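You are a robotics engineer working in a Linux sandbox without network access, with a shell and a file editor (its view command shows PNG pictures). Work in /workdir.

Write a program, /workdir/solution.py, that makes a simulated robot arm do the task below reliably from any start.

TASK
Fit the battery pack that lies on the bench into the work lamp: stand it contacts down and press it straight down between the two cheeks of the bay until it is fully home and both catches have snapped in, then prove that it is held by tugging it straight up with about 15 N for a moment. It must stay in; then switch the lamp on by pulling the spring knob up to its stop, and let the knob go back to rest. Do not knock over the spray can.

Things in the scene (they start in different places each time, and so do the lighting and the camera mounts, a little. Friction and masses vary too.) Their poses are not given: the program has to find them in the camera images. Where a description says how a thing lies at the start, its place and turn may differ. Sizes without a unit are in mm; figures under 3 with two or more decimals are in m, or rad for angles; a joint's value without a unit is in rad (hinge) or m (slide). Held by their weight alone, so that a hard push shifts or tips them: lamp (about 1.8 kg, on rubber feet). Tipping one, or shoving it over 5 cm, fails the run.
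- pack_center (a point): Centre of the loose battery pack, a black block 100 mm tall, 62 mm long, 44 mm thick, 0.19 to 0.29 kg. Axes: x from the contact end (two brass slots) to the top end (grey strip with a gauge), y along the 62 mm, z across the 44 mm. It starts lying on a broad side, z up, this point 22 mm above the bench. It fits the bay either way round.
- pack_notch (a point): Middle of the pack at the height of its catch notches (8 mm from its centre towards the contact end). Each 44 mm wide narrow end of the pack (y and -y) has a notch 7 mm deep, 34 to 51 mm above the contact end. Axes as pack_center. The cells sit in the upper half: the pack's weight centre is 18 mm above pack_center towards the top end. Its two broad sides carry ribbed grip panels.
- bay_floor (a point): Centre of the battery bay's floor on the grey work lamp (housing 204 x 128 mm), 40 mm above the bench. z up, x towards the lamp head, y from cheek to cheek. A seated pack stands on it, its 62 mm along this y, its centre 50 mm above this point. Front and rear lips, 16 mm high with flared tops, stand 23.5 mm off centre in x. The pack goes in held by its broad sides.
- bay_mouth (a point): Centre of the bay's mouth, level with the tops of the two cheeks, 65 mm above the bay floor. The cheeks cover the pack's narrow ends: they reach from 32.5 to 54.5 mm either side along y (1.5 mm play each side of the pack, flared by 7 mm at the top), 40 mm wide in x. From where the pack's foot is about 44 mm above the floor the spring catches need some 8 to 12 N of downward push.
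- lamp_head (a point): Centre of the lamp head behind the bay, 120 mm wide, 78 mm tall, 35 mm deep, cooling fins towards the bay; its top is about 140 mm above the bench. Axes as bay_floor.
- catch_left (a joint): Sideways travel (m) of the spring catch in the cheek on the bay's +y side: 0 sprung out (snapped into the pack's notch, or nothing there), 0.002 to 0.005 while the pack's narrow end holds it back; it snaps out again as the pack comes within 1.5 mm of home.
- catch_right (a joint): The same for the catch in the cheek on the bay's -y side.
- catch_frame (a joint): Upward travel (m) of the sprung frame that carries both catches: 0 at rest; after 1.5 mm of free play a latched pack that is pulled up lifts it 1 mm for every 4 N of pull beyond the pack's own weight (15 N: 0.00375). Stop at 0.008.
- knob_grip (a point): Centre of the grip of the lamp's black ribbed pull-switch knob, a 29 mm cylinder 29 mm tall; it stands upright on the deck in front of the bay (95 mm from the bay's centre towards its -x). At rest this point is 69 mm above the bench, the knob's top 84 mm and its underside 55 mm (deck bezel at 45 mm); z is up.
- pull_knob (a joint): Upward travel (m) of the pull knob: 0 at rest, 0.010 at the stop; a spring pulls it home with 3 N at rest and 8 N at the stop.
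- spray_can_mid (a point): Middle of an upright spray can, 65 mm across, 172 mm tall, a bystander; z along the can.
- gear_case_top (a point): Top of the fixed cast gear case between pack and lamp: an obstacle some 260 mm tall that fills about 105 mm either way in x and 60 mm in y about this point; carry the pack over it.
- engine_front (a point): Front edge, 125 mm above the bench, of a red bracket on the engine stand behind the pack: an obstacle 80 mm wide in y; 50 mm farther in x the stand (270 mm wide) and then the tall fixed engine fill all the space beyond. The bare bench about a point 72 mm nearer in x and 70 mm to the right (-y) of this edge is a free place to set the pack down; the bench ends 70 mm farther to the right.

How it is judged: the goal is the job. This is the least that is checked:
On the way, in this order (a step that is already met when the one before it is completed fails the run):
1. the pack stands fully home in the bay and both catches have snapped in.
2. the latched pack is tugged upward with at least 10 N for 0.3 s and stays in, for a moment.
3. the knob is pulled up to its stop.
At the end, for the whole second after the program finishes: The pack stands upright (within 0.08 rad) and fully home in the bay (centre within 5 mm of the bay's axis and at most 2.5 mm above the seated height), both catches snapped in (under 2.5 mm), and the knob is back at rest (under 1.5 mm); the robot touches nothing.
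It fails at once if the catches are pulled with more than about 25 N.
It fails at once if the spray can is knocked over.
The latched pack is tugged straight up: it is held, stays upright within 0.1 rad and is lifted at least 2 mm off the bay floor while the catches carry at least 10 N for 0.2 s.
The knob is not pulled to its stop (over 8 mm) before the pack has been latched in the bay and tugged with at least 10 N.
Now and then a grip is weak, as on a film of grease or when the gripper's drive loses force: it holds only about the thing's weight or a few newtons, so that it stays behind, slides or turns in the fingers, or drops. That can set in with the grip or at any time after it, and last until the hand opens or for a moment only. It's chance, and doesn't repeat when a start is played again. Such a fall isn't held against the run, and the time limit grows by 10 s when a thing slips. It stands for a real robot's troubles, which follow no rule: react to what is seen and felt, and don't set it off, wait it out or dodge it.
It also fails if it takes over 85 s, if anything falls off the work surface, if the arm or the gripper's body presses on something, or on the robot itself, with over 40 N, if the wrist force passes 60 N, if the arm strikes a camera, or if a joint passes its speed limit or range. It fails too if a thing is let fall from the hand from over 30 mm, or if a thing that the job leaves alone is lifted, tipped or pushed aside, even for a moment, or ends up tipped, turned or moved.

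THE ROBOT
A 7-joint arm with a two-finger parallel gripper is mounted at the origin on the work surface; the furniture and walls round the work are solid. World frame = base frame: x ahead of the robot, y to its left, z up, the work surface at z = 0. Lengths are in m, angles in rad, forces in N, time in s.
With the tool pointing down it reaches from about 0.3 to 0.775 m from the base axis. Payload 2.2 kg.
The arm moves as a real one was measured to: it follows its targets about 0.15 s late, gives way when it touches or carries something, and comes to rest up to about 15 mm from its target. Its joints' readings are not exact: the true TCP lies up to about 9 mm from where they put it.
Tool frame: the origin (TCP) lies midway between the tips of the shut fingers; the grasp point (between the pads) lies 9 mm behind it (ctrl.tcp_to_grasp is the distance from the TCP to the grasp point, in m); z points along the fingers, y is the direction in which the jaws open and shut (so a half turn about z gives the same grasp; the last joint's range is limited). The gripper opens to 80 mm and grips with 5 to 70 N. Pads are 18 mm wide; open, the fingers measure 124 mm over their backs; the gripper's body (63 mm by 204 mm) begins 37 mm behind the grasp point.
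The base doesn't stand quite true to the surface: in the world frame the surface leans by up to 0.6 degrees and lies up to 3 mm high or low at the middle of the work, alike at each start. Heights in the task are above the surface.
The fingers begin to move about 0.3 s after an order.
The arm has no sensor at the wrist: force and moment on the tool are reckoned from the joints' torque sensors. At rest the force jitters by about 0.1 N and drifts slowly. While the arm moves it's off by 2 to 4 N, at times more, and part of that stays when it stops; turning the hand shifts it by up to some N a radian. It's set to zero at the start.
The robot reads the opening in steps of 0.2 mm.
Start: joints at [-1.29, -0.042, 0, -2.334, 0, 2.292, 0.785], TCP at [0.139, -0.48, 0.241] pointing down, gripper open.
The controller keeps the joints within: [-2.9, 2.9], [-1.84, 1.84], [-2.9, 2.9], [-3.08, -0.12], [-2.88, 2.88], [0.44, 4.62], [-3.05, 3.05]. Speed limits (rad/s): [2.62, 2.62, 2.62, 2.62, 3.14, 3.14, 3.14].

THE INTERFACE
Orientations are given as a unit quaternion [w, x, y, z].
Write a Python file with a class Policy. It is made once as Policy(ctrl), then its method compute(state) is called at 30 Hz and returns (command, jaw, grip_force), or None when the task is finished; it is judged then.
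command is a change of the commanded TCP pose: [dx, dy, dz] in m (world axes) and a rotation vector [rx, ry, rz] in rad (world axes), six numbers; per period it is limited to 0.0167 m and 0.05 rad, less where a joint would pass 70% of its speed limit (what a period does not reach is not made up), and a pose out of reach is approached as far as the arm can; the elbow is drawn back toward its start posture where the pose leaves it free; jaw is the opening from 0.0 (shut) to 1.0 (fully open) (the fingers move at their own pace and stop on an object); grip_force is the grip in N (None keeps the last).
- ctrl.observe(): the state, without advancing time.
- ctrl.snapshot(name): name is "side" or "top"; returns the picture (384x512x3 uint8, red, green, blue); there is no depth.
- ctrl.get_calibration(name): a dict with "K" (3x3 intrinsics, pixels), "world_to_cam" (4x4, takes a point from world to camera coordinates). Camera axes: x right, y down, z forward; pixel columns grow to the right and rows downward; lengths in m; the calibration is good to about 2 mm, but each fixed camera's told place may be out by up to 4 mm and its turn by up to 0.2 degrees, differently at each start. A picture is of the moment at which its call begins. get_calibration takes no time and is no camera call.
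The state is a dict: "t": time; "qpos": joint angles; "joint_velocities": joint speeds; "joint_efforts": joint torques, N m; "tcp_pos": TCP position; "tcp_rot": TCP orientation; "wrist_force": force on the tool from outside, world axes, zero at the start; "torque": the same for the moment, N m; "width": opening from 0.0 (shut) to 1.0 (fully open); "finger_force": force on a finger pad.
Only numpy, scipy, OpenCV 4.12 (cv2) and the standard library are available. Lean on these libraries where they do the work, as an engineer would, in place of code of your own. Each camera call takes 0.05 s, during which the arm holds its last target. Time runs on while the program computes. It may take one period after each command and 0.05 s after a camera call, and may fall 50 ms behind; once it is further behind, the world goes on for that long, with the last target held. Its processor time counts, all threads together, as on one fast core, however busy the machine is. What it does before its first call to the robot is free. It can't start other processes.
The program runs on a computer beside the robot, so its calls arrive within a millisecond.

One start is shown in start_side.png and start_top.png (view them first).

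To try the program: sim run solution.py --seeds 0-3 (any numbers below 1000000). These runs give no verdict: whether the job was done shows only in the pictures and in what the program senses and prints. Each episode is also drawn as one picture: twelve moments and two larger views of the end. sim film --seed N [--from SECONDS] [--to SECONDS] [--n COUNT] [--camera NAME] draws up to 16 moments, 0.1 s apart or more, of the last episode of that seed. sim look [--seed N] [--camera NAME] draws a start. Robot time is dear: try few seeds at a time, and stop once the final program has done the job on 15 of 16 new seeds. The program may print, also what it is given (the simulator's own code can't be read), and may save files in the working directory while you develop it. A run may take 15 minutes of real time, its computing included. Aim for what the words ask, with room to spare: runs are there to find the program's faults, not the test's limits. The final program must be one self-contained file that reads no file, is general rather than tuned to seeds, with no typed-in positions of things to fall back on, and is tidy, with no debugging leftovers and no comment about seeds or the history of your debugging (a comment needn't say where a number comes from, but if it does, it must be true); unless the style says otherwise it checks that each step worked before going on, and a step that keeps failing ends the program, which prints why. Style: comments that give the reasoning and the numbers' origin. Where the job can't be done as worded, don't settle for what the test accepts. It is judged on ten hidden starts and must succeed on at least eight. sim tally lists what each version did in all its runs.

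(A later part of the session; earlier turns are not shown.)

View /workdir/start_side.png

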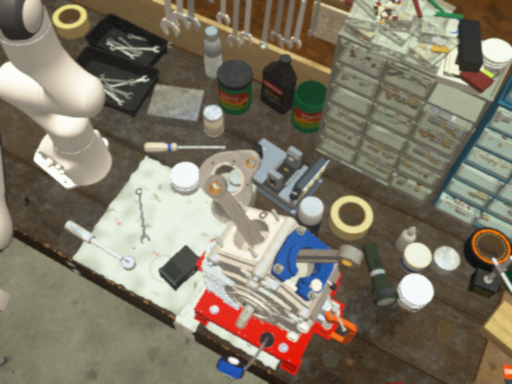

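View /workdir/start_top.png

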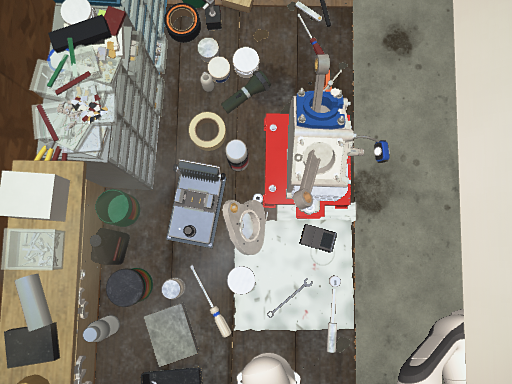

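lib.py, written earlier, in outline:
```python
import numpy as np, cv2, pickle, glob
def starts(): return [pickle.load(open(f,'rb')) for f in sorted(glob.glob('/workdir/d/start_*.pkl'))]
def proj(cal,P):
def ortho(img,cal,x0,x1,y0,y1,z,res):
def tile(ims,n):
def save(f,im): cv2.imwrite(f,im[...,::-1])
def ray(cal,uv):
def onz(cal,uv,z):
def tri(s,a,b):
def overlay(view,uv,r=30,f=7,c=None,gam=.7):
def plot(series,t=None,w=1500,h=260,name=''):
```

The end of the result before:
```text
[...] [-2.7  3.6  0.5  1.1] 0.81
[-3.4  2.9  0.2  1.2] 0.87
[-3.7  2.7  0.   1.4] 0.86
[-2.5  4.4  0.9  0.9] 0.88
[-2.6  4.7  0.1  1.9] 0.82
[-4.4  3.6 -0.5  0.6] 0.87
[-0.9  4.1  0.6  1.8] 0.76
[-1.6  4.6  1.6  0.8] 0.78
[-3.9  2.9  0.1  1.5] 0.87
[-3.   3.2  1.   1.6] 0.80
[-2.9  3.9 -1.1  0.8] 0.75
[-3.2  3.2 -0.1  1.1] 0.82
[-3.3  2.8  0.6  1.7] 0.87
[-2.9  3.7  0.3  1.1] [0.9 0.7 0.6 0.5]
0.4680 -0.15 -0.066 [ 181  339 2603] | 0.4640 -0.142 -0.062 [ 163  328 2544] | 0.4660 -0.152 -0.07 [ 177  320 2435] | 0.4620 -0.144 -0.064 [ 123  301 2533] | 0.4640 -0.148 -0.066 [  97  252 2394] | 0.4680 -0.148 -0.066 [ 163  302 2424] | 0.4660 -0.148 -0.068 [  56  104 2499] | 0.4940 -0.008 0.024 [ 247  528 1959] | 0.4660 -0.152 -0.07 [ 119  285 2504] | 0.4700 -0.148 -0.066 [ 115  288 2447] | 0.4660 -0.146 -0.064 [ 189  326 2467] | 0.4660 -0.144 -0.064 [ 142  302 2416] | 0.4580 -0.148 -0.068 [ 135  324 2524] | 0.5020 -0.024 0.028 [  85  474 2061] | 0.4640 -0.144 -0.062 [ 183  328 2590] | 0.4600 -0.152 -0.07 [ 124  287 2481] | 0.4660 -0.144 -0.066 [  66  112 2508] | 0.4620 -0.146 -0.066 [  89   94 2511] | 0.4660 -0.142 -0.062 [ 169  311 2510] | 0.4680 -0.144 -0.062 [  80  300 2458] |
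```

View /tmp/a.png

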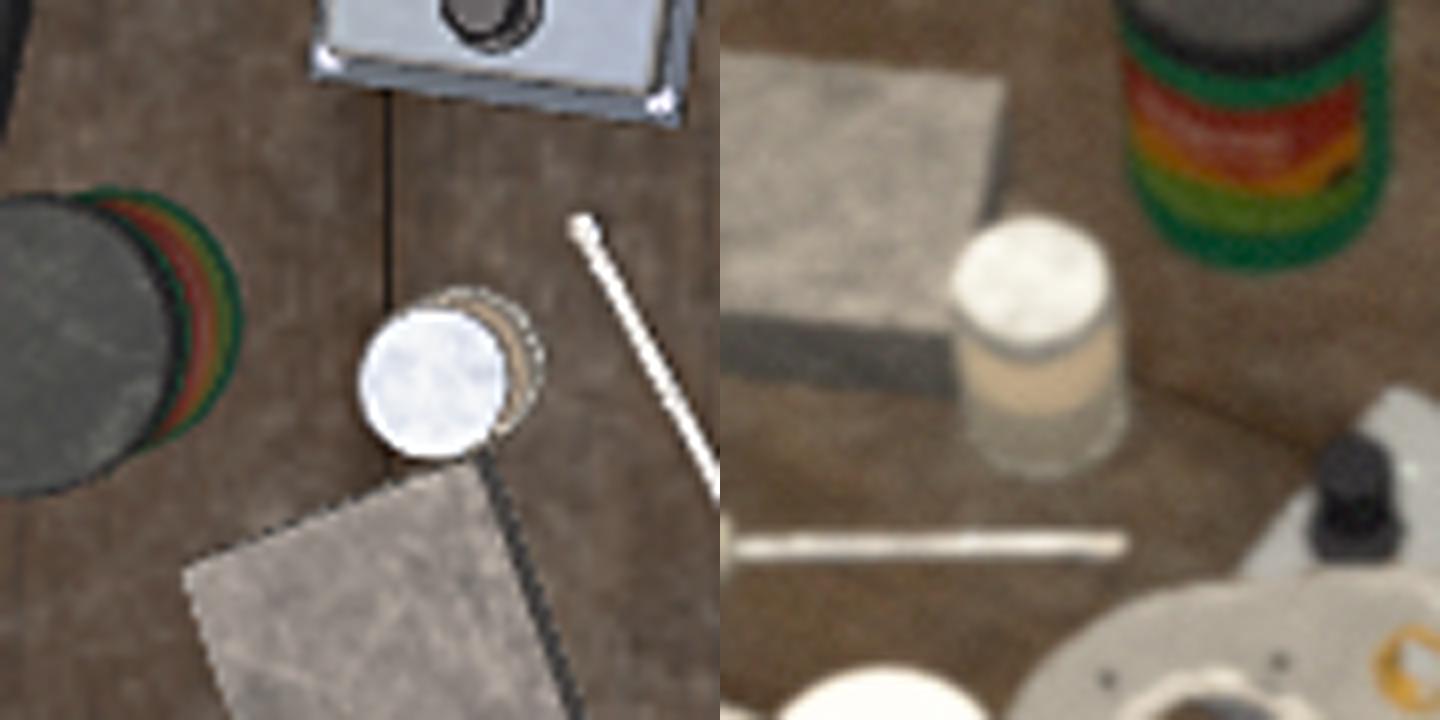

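```bash
cd /workdir; python3 -c "
from lib import *
print(tri(starts()[2],(184.3,287.6),(198.8,105)))"
cat > solution.py <<'E'
"""Fit the battery pack into the work lamp, prove the latch, switch the lamp on.

The pack lies on a broad side but must go in held by its broad sides, so it is
gripped twice:

1. The hand leans 45 degrees over the pack's top end and takes its narrow ends.
   A half turn about the hand's own axis swaps "towards the hand" with "up", so
   the last joint alone stands the pack on its contacts. It is set down.
2. The hand takes the broad sides from above, carries the pack over the gear
   case, presses it home and tugs it. Then it pulls the knob.

Cameras and joint readings are each out by more than the bay's play. So the last
alignment before each tight move is relative, within one picture: finger pads
against the pack from above, the pack's notch against the lamp from the side.
The force reading shifts by up to 10 N as the hand turns, so it is only used as
a change from a reading taken shortly before, in the same posture.

Units are m, rad, N and s. Sizes are the task's, unless a comment says that they
were measured.
"""
import collections
import itertools

import cv2
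import numpy as np
from scipy.ndimage import convolve1d
from scipy.spatial.transform import Rotation

DT = 1 / 30
UP = np.array([0.0, 0.0, 1.0])

# Pack frame: x from the contacts to the top end, y along 62 mm, z across 44 mm.
PACK_HALF = np.array([0.050, 0.031, 0.022])
PACK_CORNERS = np.array(list(itertools.product((-1, 1), repeat=3))) * PACK_HALF
# The pack's axes at rest and unturned, as columns.
ON_BROAD_SIDE = np.eye(3)
ON_NARROW_END = np.array([[1.0, 0, 0], [0, 0, -1], [0, 1, 0]])
STANDING = np.array([[0.0, 0, -1], [0, 1, 0], [1, 0, 0]])
# The floor of a notch (7 mm deep) shows as a white patch on the standing pack.
NOTCH_HEIGHT, NOTCH_OUT = 0.034, 0.031 - 0.0035

# Lamp frame: origin on the bench under the bay, axes as bay_floor.
BAY_FLOOR = 0.040
CHEEK_HEIGHT = 0.065
KNOB = np.array([-0.095, 0.0, 0.069])
KNOB_WIDTH = 0.029

# From engine_front to where the pack is turned and stood: the free place, 25 mm
# nearer the robot so that the still level pack stays out from under the bracket.
TO_FREE_PLACE = np.array([-0.072 - 0.025, -0.070, 0.0])

JAW_SPAN = 0.080
GRIP_FORCE = 60.0
ROLL_LEAN = np.pi / 4
# While rolling, the hand leans out over the bench's right edge, square to the
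# arm. There is room there, and the wrist is far from its limits.
ROLL_HEADING = np.radians(-115)
# TCP height over the foot of the standing pack: pads on the grip panels, 19 mm
# below the top. The gripper's body then passes 18 mm above the lamp head.
HOLD_HEIGHT = 0.072
# Gear case 260 mm + hanging pack + 45 mm to spare.
CARRY_HEIGHT = 0.260 + HOLD_HEIGHT + 0.045
# By the joint readings the bench is this much higher at the lamp than at the
# free place (measured by seating the pack).
BENCH_RISE = 0.003

PRESS_FORCE = 20.0  # the catches need up to 12 N
TUG_FORCE = 14.5  # about 15 N, and under the lamp's own weight (17.7 N)


class Setback(Exception):
    """A step did not work; looking again and repeating it may."""


class GiveUp(Exception):
    """The job cannot go on."""


# ------------------------------------------------------------------ geometry

def turn(vector):
    return Rotation.from_rotvec(vector).as_matrix()


def level(angle):
    """Horizontal unit vector with this heading."""
    return np.array([np.cos(angle), np.sin(angle), 0.0])


def heading_of(vector):
    return np.arctan2(vector[1], vector[0])


def nearest(angle, to, period):
    """The angle, give or take whole periods, that is nearest to `to`."""
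    return angle + period * np.round((to - angle) / period)


def hand_pose(position, jaw_heading, lean=0.0, lean_heading=0.0):
    """A hand pose as six numbers: TCP, tilt (x, y) and heading of the jaw axis.

    The heading is not wrapped, so a straight line between two poses also says
    which way round the last joint goes.
    """
    tilt = lean * np.cross(UP, level(lean_heading))
    return np.r_[position, tilt[:2], jaw_heading]


def hand_axes(pose):
    jaw = level(pose[5])
    return turn([pose[3], pose[4], 0.0]) @ np.c_[np.cross(UP, jaw), jaw, -UP]


def shifted(pose, by):
    return pose + np.r_[by, 0.0, 0.0, 0.0]


def at_height(pose, z):
    return shifted(pose, (z - pose[2]) * UP)


def centred_heading(position):
    """Jaw heading at which the last joint of the upright hand is at zero.

    In the start pose the joint is at pi/4 and the jaws are square to the arm.
    """
    return heading_of(position) - np.pi / 4


def half_extent(axes, direction):
    """Half the pack's size along a direction."""
    return abs(direction @ axes) @ PACK_HALF


# -------------------------------------------------------------------- vision

class View:
    """One picture with its calibration."""

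    def __init__(self, rgb, calibration):
        self.rgb = np.asarray(rgb, np.float32)
        self.grey = self.rgb.mean(axis=2)
        world_to_cam = np.asarray(calibration["world_to_cam"])
        self.matrix = np.asarray(calibration["K"]) @ world_to_cam[:3, :3]
        self.eye = -world_to_cam[:3, :3].T @ world_to_cam[:3, 3]

    def project(self, points):
        pixels = (np.asarray(points) - self.eye) @ self.matrix.T
        return pixels[..., :2] / pixels[..., 2:]

    def on_plane(self, pixel, point, normal=UP):
        """Where the pixel's ray meets the plane through `point`."""
        ray = np.linalg.solve(self.matrix, [*pixel, 1.0])
        return self.eye + ray * ((point - self.eye) @ normal) / (ray @ normal)

    def plan(self, image, z, cell):
        """The arm's work area at height z as a map, and the map's points."""
        x, y = np.mgrid[0.2:0.8:cell, -0.35:0.5:cell]
        points = np.stack([x, y, np.full_like(x, z)], axis=-1)
        return sample(image, self.project(points)), points

    def darkness(self, empty):
        """How much each pixel differs from `empty`, where it is now dark.

        The exposure follows the arm by a few percent, so it is matched first.
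        The pack is under 0.6 of the cloth's brightness in every light seen.
        """
        gain = np.median(empty.grey[::4, ::4] / self.grey[::4, ::4].clip(1))
        change = abs(self.rgb * np.float32(gain) - empty.rgb).max(axis=2)
        dark = self.grey < 0.68 * np.percentile(self.grey[::4, ::4], 97)
        return change, (change > 15) & dark


def sample(image, pixels):
    pixels = np.asarray(pixels, np.float32)
    return cv2.remap(image, pixels[..., 0], pixels[..., 1], cv2.INTER_LINEAR,
                     borderMode=cv2.BORDER_REPLICATE)


def window(image, centre, radius):
    """The square of pixels round `centre`, and its top left pixel."""
    centre = np.round(centre)
    size = (2 * radius + 1,) * 2
    patch = cv2.getRectSubPix(image.astype(np.float32, copy=False), size, tuple(centre))
    return patch, centre - radius


def disc(size):
    return cv2.getStructuringElement(cv2.MORPH_ELLIPSE, (size, size))


def paint_hull(image, pixels, value):
    """Fill the convex hull of the pixels, to 1/16 pixel."""
    hull = cv2.convexHull(np.round(16 * pixels).astype(np.int32))
    return cv2.fillConvexPoly(image, hull, value, shift=4)


def edge_offsets(image, pixels, normals, reach):
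    """Along each normal: distance to the steepest rise, and the rise per pixel."""
    steps = np.arange(-reach - 1, reach + 1.01, 0.25)
    profiles = sample(image, pixels[:, None] + steps[:, None] * normals[:, None])
    profiles = cv2.GaussianBlur(profiles, (9, 1), 1.6)
    rise = profiles[:, 6:-2] - profiles[:, 2:-6]
    rows, best = np.arange(len(pixels)), rise[:, 1:-1].argmax(axis=1) + 1
    before, peak, after = (rise[rows, best + k] for k in (-1, 0, 1))
    vertex = 0.5 * (before - after) / np.minimum(before - 2 * peak + after, -1e-6)
    is_peak = (peak >= before) & (peak >= after)
    return steps[4:-4][best] + 0.25 * vertex.clip(-0.5, 0.5), peak * is_peak


def fit_edges(view, image, edges, origin, axes, contrast, turning=True):
    """Slide (and turn) a body on the bench until its edges lie on the picture's.

    `edges(view, origin, axes)` gives points on the edges and their normals in
    the picture, dark to bright. Hidden edges drop out by the robust weights.
    Returns the pose and the share of the edge points that fit.
    """
    for reach in (5, 4, 3, 2, 1.5, 1.5):
        points, normals = edges(view, origin, axes)
        pixels = view.project(points)
        offsets, rise = edge_offsets(image, pixels, normals, reach)
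        trust = np.clip(rise / contrast - 0.5, 0, 1)
        motions = [[1e-3, 0, 0], [0, 1e-3, 0], 1e-2 * turning * np.cross(UP, points - origin)]
        slopes = np.stack([((view.project(points + m) - pixels) * normals).sum(axis=1)
                           for m in motions], axis=1)
        change = np.zeros(3)
        for scale in (reach, reach / 2, 0.6, 0.5):
            weights = trust / (1 + ((offsets - slopes @ change) / scale) ** 2) ** 2
            weighted = slopes.T * weights
            change = np.linalg.solve(weighted @ slopes + 0.004 * np.eye(3), weighted @ offsets)
        origin = origin + 1e-3 * np.r_[change[:2], 0.0]
        axes = turn(1e-2 * change[2] * UP) @ axes
    return origin, axes, np.mean((trust > 0.3) & (abs(offsets - slopes @ change) < 0.7))


def find_engine_front(top):
    """The near edge of the largest red thing, the stand with its bracket."""
    red, green, blue = np.moveaxis(top.rgb, 2, 0)
    mask = ((red > 1.6 * green) & (red > 1.6 * blue) & (red > 100)).astype(np.uint8)
    mask = cv2.morphologyEx(mask, cv2.MORPH_OPEN, disc(3))
    # The engine's rod can cut the bracket off the stand in the picture.
    count, labels, stats, _ = cv2.connectedComponentsWithStats(cv2.dilate(mask, disc(15)))
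    if count < 2:
        raise GiveUp("the red engine stand is not in the picture")
    stand = mask * (labels == 1 + stats[1:, cv2.CC_STAT_AREA].argmax())
    plan, points = top.plan(stand.astype(np.float32), 0.125, 0.002)
    points = points[plan > 0.5]
    front = points[:, 0].min()
    edge = points[points[:, 0] < front + 0.014, 1]
    if not 0.06 < np.ptp(edge) < 0.10:
        raise GiveUp("the engine stand's 80 mm bracket was not found")
    return np.array([front, (edge.min() + edge.max()) / 2, 0.0])


# Edges of the lamp in mm, measured on the mean of twenty pictures: the two ends
# and the direction of the brighter side. From the side the cheeks and lips hide
# or shift the second group.
LAMP_EDGES_ANY_VIEW = [
    ((-121.5, -55, 40), (-121.5, 55, 40), (1, 0)),  # deck, front
    ((-115, 63, 40), (-35, 63, 40), (0, -1)),  # deck, left
    ((-15, 54, 105), (15, 54, 105), (0, -1)),  # cheek tops, outer edges
    ((-15, -54, 105), (15, -54, 105), (0, 1)),
    ((-19.5, 42, 105), (-19.5, 51, 105), (1, 0)),  # left cheek top, front
    ((23.5, -22, 52), (23.5, 22, 52), (1, 0)),  # rear lip
]
LAMP_EDGES_FROM_ABOVE = LAMP_EDGES_ANY_VIEW + [
    ((-115, -63, 40), (-35, -63, 40), (0, 1)),  # deck, right
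    ((-28, 38, 40), (-28, 58, 40), (-1, 0)),  # dark band across the deck
    ((-28, -38, 40), (-28, -58, 40), (-1, 0)),
    ((28, -38, 40), (28, -58, 40), (1, 0)),
    ((-19.5, -42, 105), (-19.5, -51, 105), (1, 0)),  # right cheek top, front
    ((-23.5, -22, 52), (-23.5, 22, 52), (-1, 0)),  # front lip
]


def lamp_edges(segments):
    """An `edges` function for fit_edges, with a point about every pixel."""
    runs = [np.linspace(a, b, int(np.linalg.norm(np.subtract(a, b)) / 2.5) + 1) / 1000
            for a, b, _ in segments]
    bright = np.concatenate([np.tile([*s[2], 0.0], (len(r), 1)) for s, r in zip(segments, runs)])
    local = np.concatenate(runs)

    def edges(view, origin, axes):
        points, across = origin + local @ axes.T, 1e-3 * bright @ axes.T
        pixels = view.project(points)
        along = view.project(points + np.cross(UP, across)) - pixels
        normals = along[:, ::-1] * [1, -1] / np.linalg.norm(along, axis=1, keepdims=True)
        side = (normals * (view.project(points + across) - pixels)).sum(axis=1, keepdims=True)
        return points, normals * np.sign(side)

    return edges


def lamp_template(x, y):
    """Zero-mean picture of the lamp: light deck; dark bay, knob and bench."""
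    dark = ((abs(x) < 0.024) & (abs(y) < 0.030)) | (np.hypot(x - KNOB[0], y) < 0.018)
    deck = (abs(y) < 0.062) & (x > -0.121) & (x < 0.06) & (abs(x) > 0.03) & ~dark
    bench = (abs(y) < 0.085) & (x > -0.142) & (x < 0.06) & ((abs(y) > 0.072) | (x < -0.130))
    shade = 3.0 * dark + bench
    return (deck / deck.sum() - shade / shade.sum()).astype(np.float32)


def find_lamp(top, side):
    """The lamp's axes, and its origin as each of the two cameras has it."""
    cell = 0.004
    # Clipped, so that white clutter scores no better than the grey deck.
    plan, points = top.plan(np.log(top.grey.clip(50, 190)), BAY_FLOOR, cell)
    x, y = np.mgrid[-42:43, -42:43] * cell
    matches = []
    for yaw in np.radians(np.arange(-60, 61, 4)):
        c, s = np.cos(yaw), np.sin(yaw)
        score = cv2.filter2D(plan, -1, lamp_template(c * x + s * y, c * y - s * x),
                             borderType=cv2.BORDER_REPLICATE)
        _, best, _, (column, row) = cv2.minMaxLoc(score)
        matches.append((best, yaw, points[row, column] * [1, 1, 0]))
    _, yaw, origin = max(matches, key=lambda match: match[0])
    origin, axes, fit = fit_edges(top, top.grey, lamp_edges(LAMP_EDGES_FROM_ABOVE),
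                                  origin, turn(yaw * UP), 12)
    side_origin, _, side_fit = fit_edges(side, side.grey, lamp_edges(LAMP_EDGES_ANY_VIEW),
                                         origin, axes, 10, turning=False)
    if fit < 0.55 or side_fit < 0.4:
        raise GiveUp(f"the lamp was not found (edges fit {fit:.0%} and {side_fit:.0%})")
    return axes, origin, side_origin


def pack_pixels(view, centre, axes):
    return view.project(centre + PACK_CORNERS @ axes.T)


def pack_edges(view, centre, axes):
    """The pack's outline, for fit_edges."""
    corners, pixels = centre + PACK_CORNERS @ axes.T, pack_pixels(view, centre, axes)
    hull = cv2.convexHull(pixels.astype(np.float32), returnPoints=False)[:, 0]
    points, normals = [], []
    for a, b in zip(hull, np.roll(hull, -1)):
        along = pixels[b] - pixels[a]
        length = np.linalg.norm(along)
        normal = along[::-1] * [1, -1] / length
        for share in np.arange(2, length - 2) / length:  # its corners are rounded
            points.append(corners[a] + share * (corners[b] - corners[a]))
            normals.append(normal * np.sign(normal @ (pixels[a] - pixels.mean(axis=0))))
    return np.array(points), np.array(normals)


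def pack_votes(mask):
    """+1 where a pixel looks like pack, -1 elsewhere; the white gauge is filled in."""
    return 2.0 * cv2.morphologyEx(mask.astype(np.float32), cv2.MORPH_CLOSE, disc(7)) - 1


def match_outline(view, votes, centre, axes, slack):
    """Best vote for a pose's silhouette within `slack` pixels, and the pixel it is at."""
    pixel = view.project(centre)
    patch, _ = window(votes, pixel, 30 + slack)
    shape = paint_hull(np.zeros((61, 61), np.float32), pack_pixels(view, centre, axes) - pixel + 30, 1)
    _, score, _, place = cv2.minMaxLoc(cv2.matchTemplate(patch, shape, cv2.TM_CCORR))
    return score, np.round(pixel) + place - slack


def point_top_end(top, centre, axes):
    """Turn the pack's x axis, if need be, so that it points at the top end."""
    up = axes.T @ UP
    face = centre + half_extent(axes, UP) * UP

    def brightness(point, across):
        return sample(top.grey, top.project([point + np.linspace(-1, 1, 9)[:, None] * across])).mean()

    if abs(up[0]) > 0.5:  # on end: the gauge is over twice as bright as the case
        gauge, case = (brightness(face + z * axes[:, 2], 0.010 * axes[:, 1]) for z in (0, 0.014))
        right = (gauge > 1.6 * case) == (up[0] > 0)
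    else:  # lying: the grey strip, 44 mm from the centre, stands out (measured)
        across = 0.015 * np.cross(UP, axes[:, 0])
        strips = [brightness(face + end * 0.044 * axes[:, 0], across)
                  - brightness(face + end * 0.034 * axes[:, 0], across) for end in (1, -1)]
        right = strips[0] > strips[1]
    return axes if right else axes * [-1, -1, 1]


def find_pack(top, change, mask, rests, near, radius):
    """Centre and axes of the pack at rest on the bench, or None.

    `change` is high and `mask` is set where something dark is in the picture.
    """
    votes = pack_votes(mask)
    blobs, points = top.plan(cv2.blur(votes, (17, 17)), 0.04, 0.003)
    blobs[np.linalg.norm((points - near)[..., :2], axis=2) > radius] = -1
    for _ in range(4):  # dark parts of the arm make blobs too
        _, strength, _, (column, row) = cv2.minMaxLoc(blobs)
        if strength < 0.2:
            break
        cv2.circle(blobs, (column, row), 20, -1, -1)
        pixel, matches = top.project(points[row, column]), []
        for rest, yaw in itertools.product(rests, np.radians(np.arange(0, 180, 7.5))):
            height = half_extent(rest, UP) * UP
            axes = turn(yaw * UP) @ rest
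            score, place = match_outline(top, votes, top.on_plane(pixel, height), axes, 10)
            matches.append((score, top.on_plane(place, height), axes))
        _, centre, axes = max(matches, key=lambda match: match[0])
        centre, axes, fit = fit_edges(top, -change, pack_edges, centre, axes, 8)
        if fit > 0.65:
            return centre, point_top_end(top, centre, axes)
    return None


def without_pack(view, centre, axes):
    """Paint the pack out of a picture, which then shows the empty scene."""
    hole = paint_hull(np.zeros(view.grey.shape, np.uint8), pack_pixels(view, centre, axes), 1)
    filled = cv2.inpaint(view.rgb.round().astype(np.uint8), cv2.dilate(hole, disc(13)), 3,
                         cv2.INPAINT_TELEA)
    view.rgb = filled.astype(np.float32)
    view.grey = view.rgb.mean(axis=2)
    return view


def find_pads(top, scene, pads):
    """How far the two dark finger pads are seen from where they are expected.

    `scene` is the same view without the hand. Returns None if a pad is missing.
    """
    darker = np.clip((1 - top.grey / scene.grey.clip(1)) / 0.4 - 0.25, 0, 1)
    pixels = top.project(pads)
    blurred = cv2.GaussianBlur(darker, (0, 0), 1.5)
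    # 6 pixels, 17 mm, cover the errors of camera and arm together.
    both = np.minimum(*(window(blurred, pixel, 6)[0] for pixel in pixels))
    _, strength, _, place = cv2.minMaxLoc(both)
    if strength < 0.25:
        return None
    errors = []
    for pad, pixel in zip(pads, pixels):
        patch, corner = window(darker, np.round(pixel) + place - 6, 5)
        moments = cv2.moments(patch * disc(11))
        seen = corner + np.array([moments["m10"], moments["m01"]]) / moments["m00"]
        errors.append(top.on_plane(seen, pad) - pad)
    return np.mean(errors, axis=0)


def find_white_patch(view, point, radius):
    """Pixel of a small white patch on the black pack near `point`, or None."""
    patch, corner = window(view.grey, view.project(point), radius + 10)
    # Opening wipes out whatever is bright and under 7 pixels wide.
    ground = cv2.morphologyEx(patch, cv2.MORPH_OPEN, disc(7))
    relief = patch - ground
    count, labels, stats, centres = cv2.connectedComponentsWithStats(
        (relief > 0.45 * ground.clip(60)).astype(np.uint8))
    best, best_contrast = None, 35.0
    for k in range(1, count):
        if stats[k, cv2.CC_STAT_AREA] < 8 or np.linalg.norm(centres[k] - radius - 10) > radius:
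            continue
        blob = (labels == k).astype(np.uint8)
        rim = cv2.dilate(blob, disc(5)) > cv2.dilate(blob, disc(3))
        contrast = patch[blob > 0].max() - np.percentile(patch[rim], 70)
        if contrast > best_contrast:
            moments = cv2.moments(blob * (relief - 0.4 * relief[blob > 0].max()).clip(0))
            best = corner + np.array([moments["m10"], moments["m01"]]) / moments["m00"]
            best_contrast = contrast
    return best


# -------------------------------------------------------------------- motion

class Arm:
    """Moves the arm. The motions are generators of one command per period.

    Joint friction leaves the arm 5 to 10 mm off its target (measured), so the
    command is the wanted pose plus an integrated error.
    """

    LAG_PERIODS = 5  # the arm follows 0.15 s late
    GAIN = 2.5  # 1/s, well inside what that lag allows

    def __init__(self, state):
        self.state = state
        self.jaw = 1.0
        self.held_width = None
        self.pose = hand_pose(self.position, heading_of(self.axes[:, 1]))
        self.pose[5] = nearest(self.pose[5], centred_heading(self.pose), 2 * np.pi)
        self.past = collections.deque([self.pose] * self.LAG_PERIODS, self.LAG_PERIODS)
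        self.unsent = np.zeros(6)

    @property
    def position(self):
        return np.array(self.state["tcp_pos"])

    @property
    def axes(self):
        return Rotation.from_quat(self.state["tcp_rot"], scalar_first=True).as_matrix()

    @property
    def force(self):
        return np.array(self.state["wrist_force"])

    @property
    def width(self):
        return self.state["width"] * JAW_SPAN

    def step(self, pose, free=np.eye(3)):
        """One period. Errors are corrected only along the rows of `free`, the
        directions in which nothing holds the hand."""
        if self.held_width is not None and abs(self.width - self.held_width) > 0.006:
            self.held_width = None
            raise Setback("the fingers lost their hold")
        free, due = np.reshape(free, (-1, 3)), self.past[0]
        error = np.r_[free.T @ free @ (due[:3] - self.position),
                      Rotation.from_matrix(hand_axes(due) @ self.axes.T).as_rotvec()]
        change = np.r_[pose[:3] - self.pose[:3],
                       Rotation.from_matrix(hand_axes(pose) @ hand_axes(self.pose).T).as_rotvec()]
        self.unsent += change + self.GAIN * DT * error
        # What exceeds the controller's limits would be lost, so it is sent later.
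        excess = max(np.linalg.norm(self.unsent[:3]) / 0.016, np.linalg.norm(self.unsent[3:]) / 0.049)
        command = self.unsent / max(excess, 1.0)
        self.unsent -= command
        self.pose = pose
        self.past.append(pose)
        yield command

    def wait(self, seconds, free=np.eye(3)):
        """Hold the pose; returns the mean force over the last 0.2 s."""
        forces = []
        for _ in range(round(seconds / DT)):
            yield from self.step(self.pose, free)
            forces.append(self.force)
        return np.mean(forces[-6:], axis=0)

    def relax(self):
        """Make where the arm is its target, so that it stops pushing."""
        yield from self.step(np.r_[self.position, self.pose[3:]], ())
        self.past.extend([self.pose] * self.LAG_PERIODS)

    def move(self, *poses, speed=0.3, limit=25.0):
        """Pass through the poses, rounding the corners. A change of force over
        `limit` is a collision; turning the hand alone gives up to 17 N (measured)."""
        path = [self.pose]
        for goal in poses:
            leg = goal - path[-1]
            seconds = max(np.linalg.norm(leg[:3]) / speed, np.linalg.norm(leg[3:]) / 1.35, DT)
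            path.extend(np.linspace(path[-1], goal, int(np.ceil(seconds / DT)) + 1)[1:])
        ramp = np.hanning(15)
        path = np.pad(path, ((6, 6), (0, 0)), mode="edge")
        start_force = self.force
        for pose in convolve1d(path, ramp / ramp.sum(), axis=0, mode="nearest"):
            yield from self.step(pose)
            if np.linalg.norm(self.force - start_force) > limit:
                yield from self.relax()
                raise Setback("the hand ran into something")

    def lower_until_touch(self, floor):
        """Go down at 30 mm/s until the hand is pushed back; False if it reaches `floor`."""
        forces = collections.deque([self.force[2]], 20)
        while self.position[2] > floor:
            yield from self.step(shifted(self.pose, -0.030 * DT * UP), np.eye(3)[:2])
            # Against the last 0.7 s: the reading's own drift is slower than a touch.
            if self.force[2] - min(forces) > 5.0:
                yield from self.relax()
                return True
            forces.append(self.force[2])
        return False

    def push_step(self, force, free=(), sideways=0.0, speed=0.035):
        """One period of moving up or down so that the upward force reads `force`.

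        The arm gives about 0.75 mm/N (measured), so 3 mm/s per N settles in a
        few tenths of a second without overshoot.
        """
        rate = np.clip(0.003 * (self.force[2] - force), -speed, speed)
        yield from self.step(shifted(self.pose, rate * DT * UP + sideways), free)

    def grip(self, width):
        """Shut the fingers on something of this width."""
        self.jaw = 0.0
        yield from self.wait(0.4, ())
        for _ in range(30):
            before = self.width
            yield from self.wait(2 * DT, ())
            if abs(self.width - before) < 0.0005 and self.state["finger_force"] > 1:
                break
        yield from self.wait(0.1, ())
        if abs(self.width - width) > 0.004:
            raise Setback(f"the fingers shut to {self.width * 1000:.0f} mm, not {width * 1000:.0f}")
        self.held_width = width

    def open(self, width=JAW_SPAN):
        self.held_width = None
        self.jaw = width / JAW_SPAN
        for _ in range(45):
            if self.width > width - 0.004:
                break
            yield from self.wait(DT, ())


# ------------------------------------------------------------------- the job

class Policy:
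    def __init__(self, ctrl):
        self.ctrl = ctrl
        self.arm = Arm(ctrl.observe())
        self.hand_error = np.zeros(3)  # TCP as the top camera sees it, less its reading
        self.hold_height = HOLD_HEIGHT  # TCP reading less the height of the held pack's foot
        self.script = self.run()

    def compute(self, state):
        self.arm.state = state
        try:
            return next(self.script), self.arm.jaw, GRIP_FORCE
        except StopIteration:
            return None
        except (GiveUp, Setback) as reason:
            print(f"Stopped at {state['t']:.1f} s: {reason}.")
            return None

    def report(self, text):
        print(f"{self.arm.state['t']:5.1f} s  {text}")

    def look(self, camera, frames=1):
        pictures = [self.ctrl.snapshot(camera) for _ in range(frames)]
        return View(np.mean(pictures, axis=0), self.ctrl.get_calibration(camera))

    def run(self):
        pack = self.survey()
        for _ in range(6):
            try:
                if pack[1][2, 0] < 0.5:
                    yield from self.stand_up(*pack)
                else:
                    yield from self.pick_up(*pack)
                    yield from self.carry_to_bay()
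                    if (yield from self.fit_pack()):
                        break
            except Setback as reason:
                self.report(reason)
                yield from self.let_go()
            pack = yield from self.look_for_pack()
        else:
            raise GiveUp("the pack could not be brought to the bay")
        yield from self.switch_on()

    # Finding things.

    def survey(self):
        """Find everything at the start, when the arm hides nothing."""
        top, side = self.look("top"), self.look("side", frames=2)
        self.engine = find_engine_front(top)
        self.free_place = self.engine + TO_FREE_PLACE
        self.lamp_axes, self.lamp, self.lamp_from_side = find_lamp(top, side)
        # Closing the picture with a disc wider than the pack leaves the cloth.
        cloth = cv2.morphologyEx(top.grey, cv2.MORPH_CLOSE, disc(35))
        pack = find_pack(top, cloth - top.grey, top.grey < 0.66 * cloth,
                         [ON_BROAD_SIDE], self.free_place, 0.15)
        if pack is None:
            raise GiveUp("the pack was not found in front of the engine")
        self.scene = View(top.rgb, self.ctrl.get_calibration("top"))
        self.empty = {"top": without_pack(top, *pack), "side": without_pack(side, *pack)}
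        return pack

    def see_pack(self, near, radius):
        self.scene = top = self.look("top")
        return find_pack(top, *top.darkness(self.empty["top"]),
                         [ON_BROAD_SIDE, ON_NARROW_END, STANDING], near, radius)

    def look_for_pack(self):
        """Find the loose pack: where it was put down, else anywhere on the bench."""
        yield from self.arm.wait(0.2)
        if self.arm.pose[3:5].any():  # the leaning hand leaves the free place in view
            pack = self.see_pack(self.free_place, 0.05)
            if pack is not None and pack[1][2, 0] > 0.5:
                return pack
        aside = self.free_place + 0.16 * level(ROLL_HEADING) + 0.20 * UP
        jaws = nearest(self.arm.pose[5], centred_heading(aside), np.pi)
        yield from self.travel(hand_pose(aside, jaws, ROLL_LEAN / 2, ROLL_HEADING))
        yield from self.arm.wait(0.3)
        pack = self.see_pack(self.free_place, 0.7)
        if pack is None:
            raise GiveUp("the pack is not to be seen at rest on the bench")
        # The pack may have struck the lamp as it fell.
        self.lamp_axes, self.lamp, self.lamp_from_side = find_lamp(self.scene, self.look("side", 2))
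        return pack

    def height_in_bay(self):
        """Height of the let-go pack's foot over the bay floor, or None if it isn't there.

        The cheeks fix the pack's y, so one view of its gauge gives the height.
        """
        side = self.look("side", frames=2)
        seated_top = self.lamp_from_side + (BAY_FLOOR + 2 * PACK_HALF[0]) * UP
        pixel = find_white_patch(side, seated_top + 0.022 * UP, 10)
        if pixel is None:
            return None
        x, _, height = (side.on_plane(pixel, seated_top, self.lamp_axes[:, 1]) - seated_top) @ self.lamp_axes
        return height if abs(x) < 0.015 else None

    # Getting about.

    def travel(self, goal):
        """Go to a pose; high up, if that means crossing the gear case or lamp."""
        arm = self.arm
        # The hand reaches 107 mm from the TCP, and the engine's rod overhangs as
        # far as the bracket does (measured).
        lane = self.engine[0] - 0.115
        sides = [pose[1] > self.engine[1] for pose in (arm.pose, goal)]
        if not any(sides):
            yield from arm.move(goal)
            return
        route = [at_height(arm.pose, CARRY_HEIGHT), at_height(goal, CARRY_HEIGHT)]
        if not all(sides):
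            share = np.clip((self.engine[1] + 0.15 - route[0][1]) / (route[1][1] - route[0][1]), 0, 1)
            corner = route[0] + share * (route[1] - route[0])
            route.insert(1, corner)
            for pose in (corner, route[sides.index(False) * 2]):
                pose[0] = min(pose[0], lane)
        yield from arm.move(*route, goal)

    def let_go(self):
        """After a setback: put down whatever is still held and draw the hand back."""
        arm = self.arm
        if arm.held_width is not None:
            yield from arm.lower_until_touch(0.01)
        yield from arm.open()
        yield from arm.move(shifted(arm.pose, -0.07 * hand_axes(arm.pose)[:, 2]))

    def grasp_pose(self, point, jaw_heading, lean=0.0, lean_heading=0.0):
        """The pose that puts the pads' centre on a point."""
        pose = hand_pose(point, jaw_heading, lean, lean_heading)
        return shifted(pose, self.ctrl.tcp_to_grasp * hand_axes(pose)[:, 2])

    def engine_clearance(self, pose):
        """Distance from the gripper's body to the bracket and the engine stand."""
        body = np.mgrid[-0.0315:0.0315:3j, -0.102:0.102:11j, -0.10:-0.046:3j].reshape(3, -1).T
        points = pose[:3] + body @ hand_axes(pose).T - self.engine
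        # The stand's right side is 125 mm from the bracket's middle (measured).
        boxes = [([0.0, -0.045, -1], [1, 0.045, 0.125]), ([0.050, -0.125, -1], [1, 0.145, 1])]
        return min(np.maximum(low - points, points - high).max(axis=1).min() for low, high in boxes)

    def reach_and_grip(self, grasp, width, see_pads=False):
        """Come to a grasp, given as the top camera sees it, along the fingers."""
        arm, back = self.arm, -0.07 * hand_axes(grasp)[:, 2]
        yield from self.travel(shifted(grasp, back - self.hand_error))
        yield from arm.wait(0.4)
        if see_pads:
            # The pads are about 8 mm thick (measured).
            pads = (arm.position - self.ctrl.tcp_to_grasp * arm.axes[:, 2]
                    + np.outer([1, -1], (arm.width / 2 + 0.004) * arm.axes[:, 1]))
            error = find_pads(self.look("top"), self.scene, pads)
            if error is None:
                self.report("finger pads not seen; feeling the way instead")
            else:
                self.hand_error = error
        grasp = shifted(grasp, -self.hand_error)
        yield from arm.move(shifted(grasp, 0.7 * back), grasp, speed=0.07, limit=10)
        yield from arm.wait(0.2)
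        yield from arm.grip(width)

    def put_down(self, pose):
        """Set the held pack down near a pose at which it should touch the bench."""
        arm = self.arm
        yield from arm.move(shifted(pose, 0.016 * UP), speed=0.15)
        yield from arm.wait(0.1)
        if not (yield from arm.lower_until_touch(pose[2] - 0.025)):
            raise Setback("the bench was not felt under the pack")
        yield from self.let_go()

    # Standing the pack up.

    def stand_up(self, centre, axes):
        """Take the pack one step nearer to standing on its contacts."""
        if axes[2, 0] < -0.5:  # on its head: roll it onto the broad side away from the hand
            face = nearest(heading_of(axes[:, 2]), ROLL_HEADING, np.pi)
        else:
            face = nearest(heading_of(axes[:, 0]), ROLL_HEADING, 2 * np.pi)
        if abs(face - ROLL_HEADING) < np.radians(50) and np.linalg.norm((centre - self.free_place)[:2]) < 0.12:
            yield from self.roll(centre, axes, face)
        else:
            yield from self.lay_ready(centre, axes, face)

    def lay_ready(self, centre, axes, face):
        """Move the pack to the free place, with `face` turned to where the hand can lean."""
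        arm, swing = self.arm, ROLL_HEADING - face
        # Of the two equal grasps, the one that keeps the last joint mid-range.
        jaws = nearest(face + np.pi / 2, (centred_heading(centre) + centred_heading(self.free_place) - swing) / 2, np.pi)
        point = centre + (half_extent(axes, UP) - 0.016) * UP + 0.012 * axes[:, 0] * [1, 1, 0]
        grasp = self.grasp_pose(point, jaws)
        if self.engine_clearance(grasp) < 0.003:
            raise GiveUp("the pack lies too near the engine to be gripped")
        yield from self.reach_and_grip(grasp, 2 * half_extent(axes, level(jaws)))
        goal = hand_pose(self.free_place + arm.position[2] * UP, jaws + swing)
        # The hand turns above the bracket's height.
        clear = at_height(shifted(arm.pose, [-0.012, 0, 0]), goal[2] + 0.02)
        yield from arm.move(clear, at_height(np.r_[clear[:2], arm.pose[2:]], 0.11) if centre[1] > self.engine[1]
                            else hand_pose(self.free_place + 0.11 * UP, jaws), speed=0.2)
        yield from self.travel(at_height(goal, 0.11))
        yield from self.put_down(goal)

    def roll(self, centre, axes, face):
        """Roll the pack a quarter turn, so that the face with this heading ends up on top."""
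        arm, out = self.arm, level(face)
        # 19 mm in from the two faces that meet at the palm: the whole pad is on
        # the pack, and their edge is 10 mm short of the palm.
        point = centre + (half_extent(axes, out) - 0.019) * out + (half_extent(axes, UP) - 0.019) * UP
        # If the gripper's far end would touch the engine stand, come in askew:
        # the open fingers allow 14 degrees, and square the pack up as they shut.
        for askew in np.radians(np.arange(0, 15, 2)):
            grasp = self.grasp_pose(point, face - askew - np.pi / 2, ROLL_LEAN, face - askew)
            if self.engine_clearance(grasp) > 0.008:
                break
        yield from self.reach_and_grip(grasp, 2 * half_extent(axes, np.cross(UP, out)), see_pads=True)
        squared = turn(-askew * UP)
        in_hand = hand_axes(grasp).T @ np.c_[squared @ (centre - point), squared @ axes]

        # The far end may lie under the bracket, so it is drawn out before it is
        # lifted. At 115 mm the gripper's lower end passes 70 mm over the bench.
        drawn = hand_pose(self.free_place + 0.05 * UP, ROLL_HEADING - np.pi / 2, ROLL_LEAN, ROLL_HEADING)
        lifted = at_height(drawn, 0.115)
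        # This way round the pack swings towards the robot, away from the engine.
        turned = lifted + [0, 0, 0, 0, 0, np.pi]
        yield from arm.move(shifted(arm.pose, [-0.005, 0, 0.02]), drawn, lifted, turned, speed=0.15)
        yield from arm.wait(0.2)

        twist = self.twist_in_hand(in_hand)
        if abs(twist) < np.radians(10):  # it rights itself from up to 18 degrees
            twist = 0.0
        else:
            self.report(f"the pack has turned {np.degrees(twist):.0f} degrees in the fingers")
        # Lean so that a face is down: the wanted one, if the hand can lean so far.
        lean = ROLL_LEAN - twist
        if not -0.4 < lean < 1.15:
            lean = np.clip(nearest(lean, 0.4, np.pi / 2), -0.4, 1.15)
        goal = self.grasp_pose(self.free_place, turned[5], lean, ROLL_HEADING)
        held = turn(twist * np.cross(UP, level(ROLL_HEADING))) @ hand_axes(goal) @ in_hand
        yield from self.put_down(shifted(goal, (half_extent(held[:, 1:], UP) - held[2, 0]) * UP))

    def twist_in_hand(self, in_hand):
        """How far the pack has turned between the pads, in the sense of the hand's lean.

        `in_hand` holds the pack's centre (from the pads' centre) and axes as
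        gripped, in the tool frame. Silhouettes are tried in both cameras.
        """
        arm = self.arm
        pivot = arm.position + self.hand_error - self.ctrl.tcp_to_grasp * arm.axes[:, 2]
        body = np.mgrid[-0.035:0.035:2j, -0.102:0.102:2j, -0.25:-0.037:2j].reshape(3, -1).T
        twists, scores = np.radians(np.arange(-120, 121, 5)), 0.0
        hinge = np.cross(UP, level(ROLL_HEADING))
        for camera, empty in self.empty.items():
            view = self.look(camera)
            votes = pack_votes(view.darkness(empty)[1])
            paint_hull(votes, view.project(pivot + body @ arm.axes.T), 0)  # the hand may hide it
            poses = [turn(twist * hinge) @ arm.axes @ in_hand for twist in twists]
            scores += np.array([match_outline(view, votes, pivot + pose[:, 0], pose[:, 1:], 4)[0]
                                for pose in poses])
        return twists[scores.argmax()]

    # Into the bay.

    def notch_error(self):
        """Where the side camera sees the held pack's notch, less where it should be.

        The height is taken from the joints. Returns None if no notch is seen.
        """
        arm, side = self.arm, self.look("side", frames=2)
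        out = arm.axes[:, 0] * np.sign(arm.axes[:, 0] @ (side.eye - arm.position))
        notch = arm.position + (self.hold_height - NOTCH_HEIGHT) * arm.axes[:, 2] + NOTCH_OUT * out
        pixel = find_white_patch(side, notch, 10)
        return None if pixel is None else side.on_plane(pixel, notch) - notch

    def pick_up(self, centre, axes):
        """Take the standing pack by its broad sides and make sure that it follows."""
        arm = self.arm
        jaws = nearest(heading_of(axes[:, 2]), centred_heading(centre), np.pi)
        grasp = hand_pose(centre * [1, 1, 0] + HOLD_HEIGHT * UP, jaws)
        if self.engine_clearance(grasp) < 0.003:
            raise GiveUp("the pack stands too near the engine to be gripped")
        yield from self.reach_and_grip(grasp, 2 * PACK_HALF[2])
        self.hold_height = arm.position[2]
        before = self.notch_error()
        yield from arm.move(shifted(arm.pose, [-0.005, 0, 0.025]), speed=0.1)
        yield from arm.wait(0.15)
        after = self.notch_error()
        # 3 mm in the picture are about 7 mm of sliding down.
        if before is not None and (after is None or np.linalg.norm(after - before) > 0.003):
            raise Setback("the pack slides in the fingers")

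    def over_bay(self, foot):
        """The pose with the held pack's foot this high over the bay floor."""
        jaws = nearest(heading_of(self.lamp_axes[:, 0]), centred_heading(self.lamp), np.pi)
        return hand_pose(self.bay + (BAY_FLOOR + foot + self.hold_height) * UP, jaws)

    def foot_height(self):
        return self.arm.position[2] - self.over_bay(0.0)[2]

    def carry_to_bay(self):
        """Bring the pack to 30 mm over the cheeks; it may be lost on the way."""
        self.bay = self.lamp - self.hand_error + BENCH_RISE * UP  # by the joint readings
        yield from self.travel(self.over_bay(CHEEK_HEIGHT + 0.030))

    def line_up(self):
        """Centre the pack over the bay by the side camera; returns the force of it hanging."""
        arm = self.arm
        yield from arm.wait(0.4)
        error = self.notch_error()
        if error is None:
            raise Setback("the pack's notch is not seen over the bay")
        # The picture was read with the lamp standing at height zero.
        side_eye = self.empty["side"].eye
        ray = arm.position - side_eye
        error -= BENCH_RISE * ray / ray[2] * [1, 1, 0]
        self.bay[:2] = (self.lamp_from_side - error)[:2]
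        yield from arm.move(self.over_bay(CHEEK_HEIGHT + 0.020), speed=0.04)
        return (yield from arm.wait(0.3))[2]

    def press(self, hanging):
        """Push the pack down until it has borne the full force for 0.2 s."""
        arm, firm = self.arm, 0
        for _ in range(round(6 / DT)):
            # The cheeks guide the pack in y, and from 16 mm the lips do in x.
            foot = self.foot_height()
            free = self.lamp_axes.T[:int(foot > 0.018) + int(foot > CHEEK_HEIGHT + 0.003)]
            yield from arm.push_step(hanging + PRESS_FORCE + 2, free)
            firm = firm + 1 if arm.force[2] - hanging > PRESS_FORCE - 2 else 0
            if firm * DT > 0.2:
                return
        raise Setback("nothing resists the pack in the bay")

    def shuffle(self, hanging):
        """Work the pack's foot off a lip: press lightly and sway ever wider in x."""
        arm, start, sway = self.arm, self.foot_height(), 0.0
        for t in np.arange(0, 3.0, DT):
            last, sway = sway, min(0.006 + 0.004 * t, 0.014) * np.sin(2 * np.pi * t / 1.5)
            yield from arm.push_step(hanging + 6, sideways=(sway - last) * self.lamp_axes[:, 0])
            if self.foot_height() < start - 0.005:
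                break
        yield from arm.relax()

    def press_home(self, hanging):
        """Press until the pack is in the bay as far as it will go."""
        arm = self.arm
        for _ in range(3):
            yield from self.press(hanging)
            if self.foot_height() < CHEEK_HEIGHT - 0.012:
                break
            # On a cheek, as after a slide in the fingers. That tells the foot's height.
            self.report("the pack is on a cheek")
            self.hold_height += self.foot_height() - CHEEK_HEIGHT
            yield from arm.relax()
            yield from arm.move(self.over_bay(CHEEK_HEIGHT + 0.025), speed=0.1, limit=40)
            hanging = yield from self.line_up()
        else:
            raise GiveUp("the pack keeps landing on a cheek")
        if self.foot_height() > 0.007:
            self.report(f"the pack stops {self.foot_height() * 1000:.0f} mm short")
            yield from self.shuffle(hanging)
            yield from self.press(hanging)

    def ease_off(self, force):
        """Bring the push or pull back to `force`."""
        arm = self.arm
        for _ in range(round(2 / DT)):
            if abs(arm.force[2] - force) < 2:
                break
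            yield from arm.push_step(force)

    def tug(self, hanging):
        """Pull on the pack for 0.6 s; True if the catches held it.

        They give 1.5 mm + 1 mm per 4 N, so 5.1 mm are due, which also checks the
        force reading. At 7 mm (22 N) the pull ends whatever the reading says.
        """
        arm, held = self.arm, 0.0
        seated = arm.position[2]
        for _ in range(round(4 / DT)):
            pull, lift = hanging - arm.force[2], arm.position[2] - seated
            if lift > 0.0075 or held > 0.6:
                break
            held = held + DT if pull > TUG_FORCE - 2 and lift > 0.0035 else 0.0
            yield from arm.push_step(hanging - TUG_FORCE, speed=0.035 if pull < 0 else 0.02)
        self.report(f"tug: {pull:.1f} N, lift {lift * 1000:.1f} mm")
        yield from self.ease_off(hanging + 3)
        return held > 0.6

    def fit_pack(self):
        """Seat and tug the pack, with new grips if need be; False if it is not in the bay."""
        arm, opening = self.arm, 2 * PACK_HALF[2] + 0.018  # the fingers clear the lamp head
        hanging = None
        for _ in range(4):
            latched = False
            try:
                if hanging is None:
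                    hanging = yield from self.line_up()
                else:
                    yield from arm.move(self.over_bay(height), speed=0.08, limit=12)
                    # The catches or the floor carry the pack's weight, about 2.4 N.
                    hanging = (yield from arm.wait(0.3))[2] - 2.4
                    yield from arm.grip(2 * PACK_HALF[2])
                yield from self.press_home(hanging)
                self.bay[:2] = arm.position[:2]
                latched = yield from self.tug(hanging)
            except Setback as reason:
                if arm.held_width is not None and self.foot_height() > CHEEK_HEIGHT:
                    raise
                self.report(reason)
            yield from arm.open(opening)
            self.hold_height = HOLD_HEIGHT
            yield from arm.move(self.over_bay(0.095), speed=0.2)
            yield from arm.wait(0.1)
            height = self.height_in_bay()
            if height is None and not latched:
                return False
            if latched and (height is None or height < 0.008):
                return True
            self.report(f"latch not proven, pack {height * 1000:.0f} mm up; gripping anew")
            hanging = 0.0
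        raise GiveUp("the pack does not latch")

    # The switch.

    def pull_knob(self, rest):
        """Pull the gripped knob to its stop and lower it again; True if it got there.

        The stop is 10 mm up, at 8 N. Little more than that lifts the lamp's
        front feet, so the pull goes by travel and the force only confirms it.
        """
        arm, start, at_stop = self.arm, self.arm.position[2], 0.0
        for _ in range(round(4 / DT)):
            pull, lift = rest - arm.force[2], arm.position[2] - start
            if at_stop > 0.3 or lift > 0.016:
                break
            there = (lift > 0.0108 and pull > 6.5) or (lift > 0.009 and pull > 11.5)
            at_stop = at_stop + DT if there else 0.0
            rate = 0.0 if there else 0.020 if lift < 0.007 else 0.008
            yield from arm.step(shifted(arm.pose, rate * DT * UP), self.lamp_axes.T[:0])
        self.report(f"knob: {pull:.1f} N, lift {lift * 1000:.1f} mm")
        for _ in range(round(2 / DT)):
            if arm.position[2] < start + 0.001 or arm.force[2] > rest + 3:
                break
            yield from arm.step(shifted(arm.pose, -0.025 * DT * UP), ())
        return at_stop > 0.3

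    def switch_on(self):
        arm, opening = self.arm, KNOB_WIDTH + 0.030
        knob = self.bay + self.lamp_axes @ KNOB
        # The jaws lie across the lamp, or the gripper's body would strike the
        # pack. Up to 20 degrees more swing its right end clear of the gear case.
        across = heading_of(self.lamp_axes[:, 1])
        jaws = np.clip(np.radians(70), across - np.radians(20), across + np.radians(20))
        grasp = self.grasp_pose(knob, nearest(jaws, centred_heading(knob), np.pi))
        arm.jaw = opening / JAW_SPAN
        yield from arm.move(at_height(grasp, arm.pose[2]), shifted(grasp, 0.045 * UP))
        for _ in range(4):
            done = False
            try:
                yield from arm.wait(0.2)
                yield from arm.move(grasp, speed=0.06, limit=10)
                rest = (yield from arm.wait(0.3))[2]
                yield from arm.grip(KNOB_WIDTH)
                done = yield from self.pull_knob(rest)
            except Setback as reason:
                self.report(reason)
            yield from arm.open(opening)
            yield from arm.move(shifted(grasp, 0.045 * UP), speed=0.15)
            if done:
                self.report("done")
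                return
        raise GiveUp("the knob could not be pulled to its stop")
E
cat > dbg_tail.py <<'E'

import pickle as _pk, time as _tm, os as _os
_P=Policy
class Policy(_P):
    def __init__(s,c):
        s.log=[];s.pics=[];s.notes=[];super().__init__(c)
    def look(s,cam,frames=1):
        import sys
        v=super().look(cam,frames);s.pics.append(dict(cam=cam,rgb=v.rgb.round().astype(np.uint8),cal=s.ctrl.get_calibration(cam),st=s.arm.state,tag=sys._getframe(1).f_code.co_name));return v
    def survey(s):
        p=super().survey();s.id='%d_%d'%(p[0][0]*1e3,s.lamp[0]*1e3)
        print('id',s.id,'pack',(p[0]*1e3).round(),round(np.degrees(heading_of(p[1][:,0]))),'lamp',(s.lamp*1e3).round(1),round(np.degrees(heading_of(s.lamp_axes[:,0]))));return p
    def twist_in_hand(s,h):
        r=super().twist_in_hand(h);s.notes.append(('in_hand',h,s.hand_error));print('  twist',round(np.degrees(r)),'hand_error',(s.hand_error*1e3).round(1));return r
    def notch_error(s):
        r=super().notch_error();print('  %.1f notch'%s.arm.state['t'],None if r is None else (r*1e3).round(1),'hold %.1f'%(s.hold_height*1e3));return r
    def height_in_bay(s):
        r=super().height_in_bay();print('  height in bay',r and round(r*1e3,1));return r
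    def see_pack(s,*a):
        r=super().see_pack(*a);print('  %.1f see'%s.arm.state['t'],r and ((r[0]*1e3).round(1),r[1].round(2).tolist()));return r
    def press(s,h):
        b=s.bay.copy();yield from super().press(h);print('  %.1f pressed foot %.1f'%(s.arm.state['t'],s.foot_height()*1e3),'vs aim',((s.arm.position-b)@s.lamp_axes*1e3).round(1)[:2])
    def compute(s,st):
        r=super().compute(st)
        if r is not None: r=s.fault(st,r)
        s.log.append(dict(st,ref=s.arm.pose[:3],refR=hand_axes(s.arm.pose),held=s.arm.held_width))
        if r is None or st['t']>84 and len(s.log)%30==0:
            if r is None: s.look('top');s.look('side')
            _pk.dump((s.log,s.pics,s.notes),open('d/run_%s.pkl'%getattr(s,'id','x'),'wb'))
        return r
    def fault(s,st,r): return r
E
cat > t5.py <<'E'
from lib import *;import solution as so,time
np.set_printoptions(precision=1,suppress=True,linewidth=200)
class C:
    tcp_to_grasp=.0088
    def __init__(s,d): s.d=d
    def observe(s): return s.d['st']
    def snapshot(s,n): return s.d[n][0]
    def get_calibration(s,n): return s.d[n+'_cal']
for d in starts():
    P=so.Policy(C(d));t=time.time();c,A=P.survey();t=time.time()-t
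    f=so.nearest(so.heading_of(A[:,0]),so.ROLL_HEADING,2*np.pi);pt=c+.031*so.level(f)+.003*so.UP
    print(P.engine*1e3,P.lamp*1e3,(P.lamp_from_side-P.lamp)*1e3,c*1e3,round(np.degrees(f)),np.array([P.engine_clearance(P.grasp_pose(pt,f-a-np.pi/2,so.ROLL_LEAN,f-a)) for a in (0,.12,.24)])*1e3,'%.2f'%t)
E
python3 t5.py
```

```text
(array([0.2473, 0.2668, 0.0827]), np.float64(0.0064))
[ 468. -108.    0.] [472.4 279.1   0. ] [-5.8  2.1  0. ] [ 430.4 -145.3   22. ] -116 [11.8 18.2 25.9] 0.22
[ 464. -102.    0.] [520.3 235.9   0. ] [ 4.3 -8.   0. ] [ 412.7 -130.4   22. ] -120 [30.5 37.7 41.4] 0.21
[ 466. -111.    0.] [477.9 236.4   0. ] [ 2.8 -0.2  0. ] [ 389.2 -178.7   22. ] -146 [83.5 87.9 92.6] 0.20
[ 462. -104.    0.] [463.  282.7   0. ] [ 1.7 -7.3  0. ] [ 396.7 -185.2   22. ] -130 [60.4 69.2 78.7] 0.20
[ 464. -107.    0.] [542.7 228.6   0. ] [-1.9  1.1  0. ] [ 388.  -177.9   22. ] -152 [87.7 92.3 97.1] 0.21
[ 468. -107.    0.] [505.4 215.    0. ] [0.1 1.8 0. ] [ 400.  -151.3   22. ] -136 [64.6 68.6 72.9] 0.26
[ 466. -108.    0.] [520.9 219.7   0. ] [-0.   2.9  0. ] [ 416.3 -147.2   22. ] -114 [21.1 27.2 34.5] 0.25
[ 464. -109.    0.] [505.1 236.3   0. ] [5.7 4.9 0. ] [ 395.3 -156.8   22. ] -107 [31.3 35.9 42. ] 0.23
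[ 464. -111.    0.] [492.9 257.6   0. ] [2.1 0.2 0. ] [ 403.4 -148.8   22. ] -139 [59.8 64.  68.4] 0.21
[ 470. -107.    0.] [470.1 277.3   0. ] [-7.3 -0.7  0. ] [ 412.9 -144.5   22. ] -138 [56.2 60.4 64.8] 0.24
[ 466. -105.    0.] [484.4 255.1   0. ] [-2.9  3.9  0. ] [ 410.6 -147.8   22. ] -130 [49.1 54.  56.8] 0.25
[ 464. -104.    0.] [498.2 253.3   0. ] [-1.8 -2.8  0. ] [ 376.9 -186.5   22. ] -104 [46.7 50.9 56.4] 0.24
[ 458. -107.    0.] [509.9 255.2   0. ] [7.1 1.3 0. ] [ 416.4 -161.    22. ] -149 [60.9 63.3 65.3] 0.24
[ 474. -106.    0.] [512.7 233.8   0. ] [-11.1  -1.7   0. ] [ 445.  -174.7   22. ] -126 [31.7 39.7 47.1] 0.24
[ 462. -103.    0.] [505.7 242.4   0. ] [ 1.9 -8.4  0. ] [ 391.5 -163.3   22. ] -106 [31.8 36.3 42.1] 0.25
[ 460. -111.    0.] [456.9 266.4   0. ] [8.4 0.3 0. ] [ 405.7 -178.2   22. ] -114 [25.2 31.2 38.5] 0.25
[ 466. -105.    0.] [541.4 252.2   0. ] [ 0.5 -1.   0. ] [ 395.6 -184.7   22. ] -133 [70.  79.3 83.9] 0.28
[ 462. -106.    0.] [473.3 229.2   0. ] [ 1.6 -7.8  0. ] [ 390.8 -151.7   22. ] -107 [33.8 38.5 44.5] 0.27
[ 466. -102.    0.] [485.  246.1   0. ] [-3.9  0.2  0. ] [ 419.6 -150.5   22. ] -116 [20.7 27.2 34.9] 0.24
[ 468. -103.    0.] [534.3 265.7   0. ] [ 0.9 -6.4  0. ] [ 401.7 -182.9   22. ] -121 [46.6 53.9 62.3] 0.26
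```

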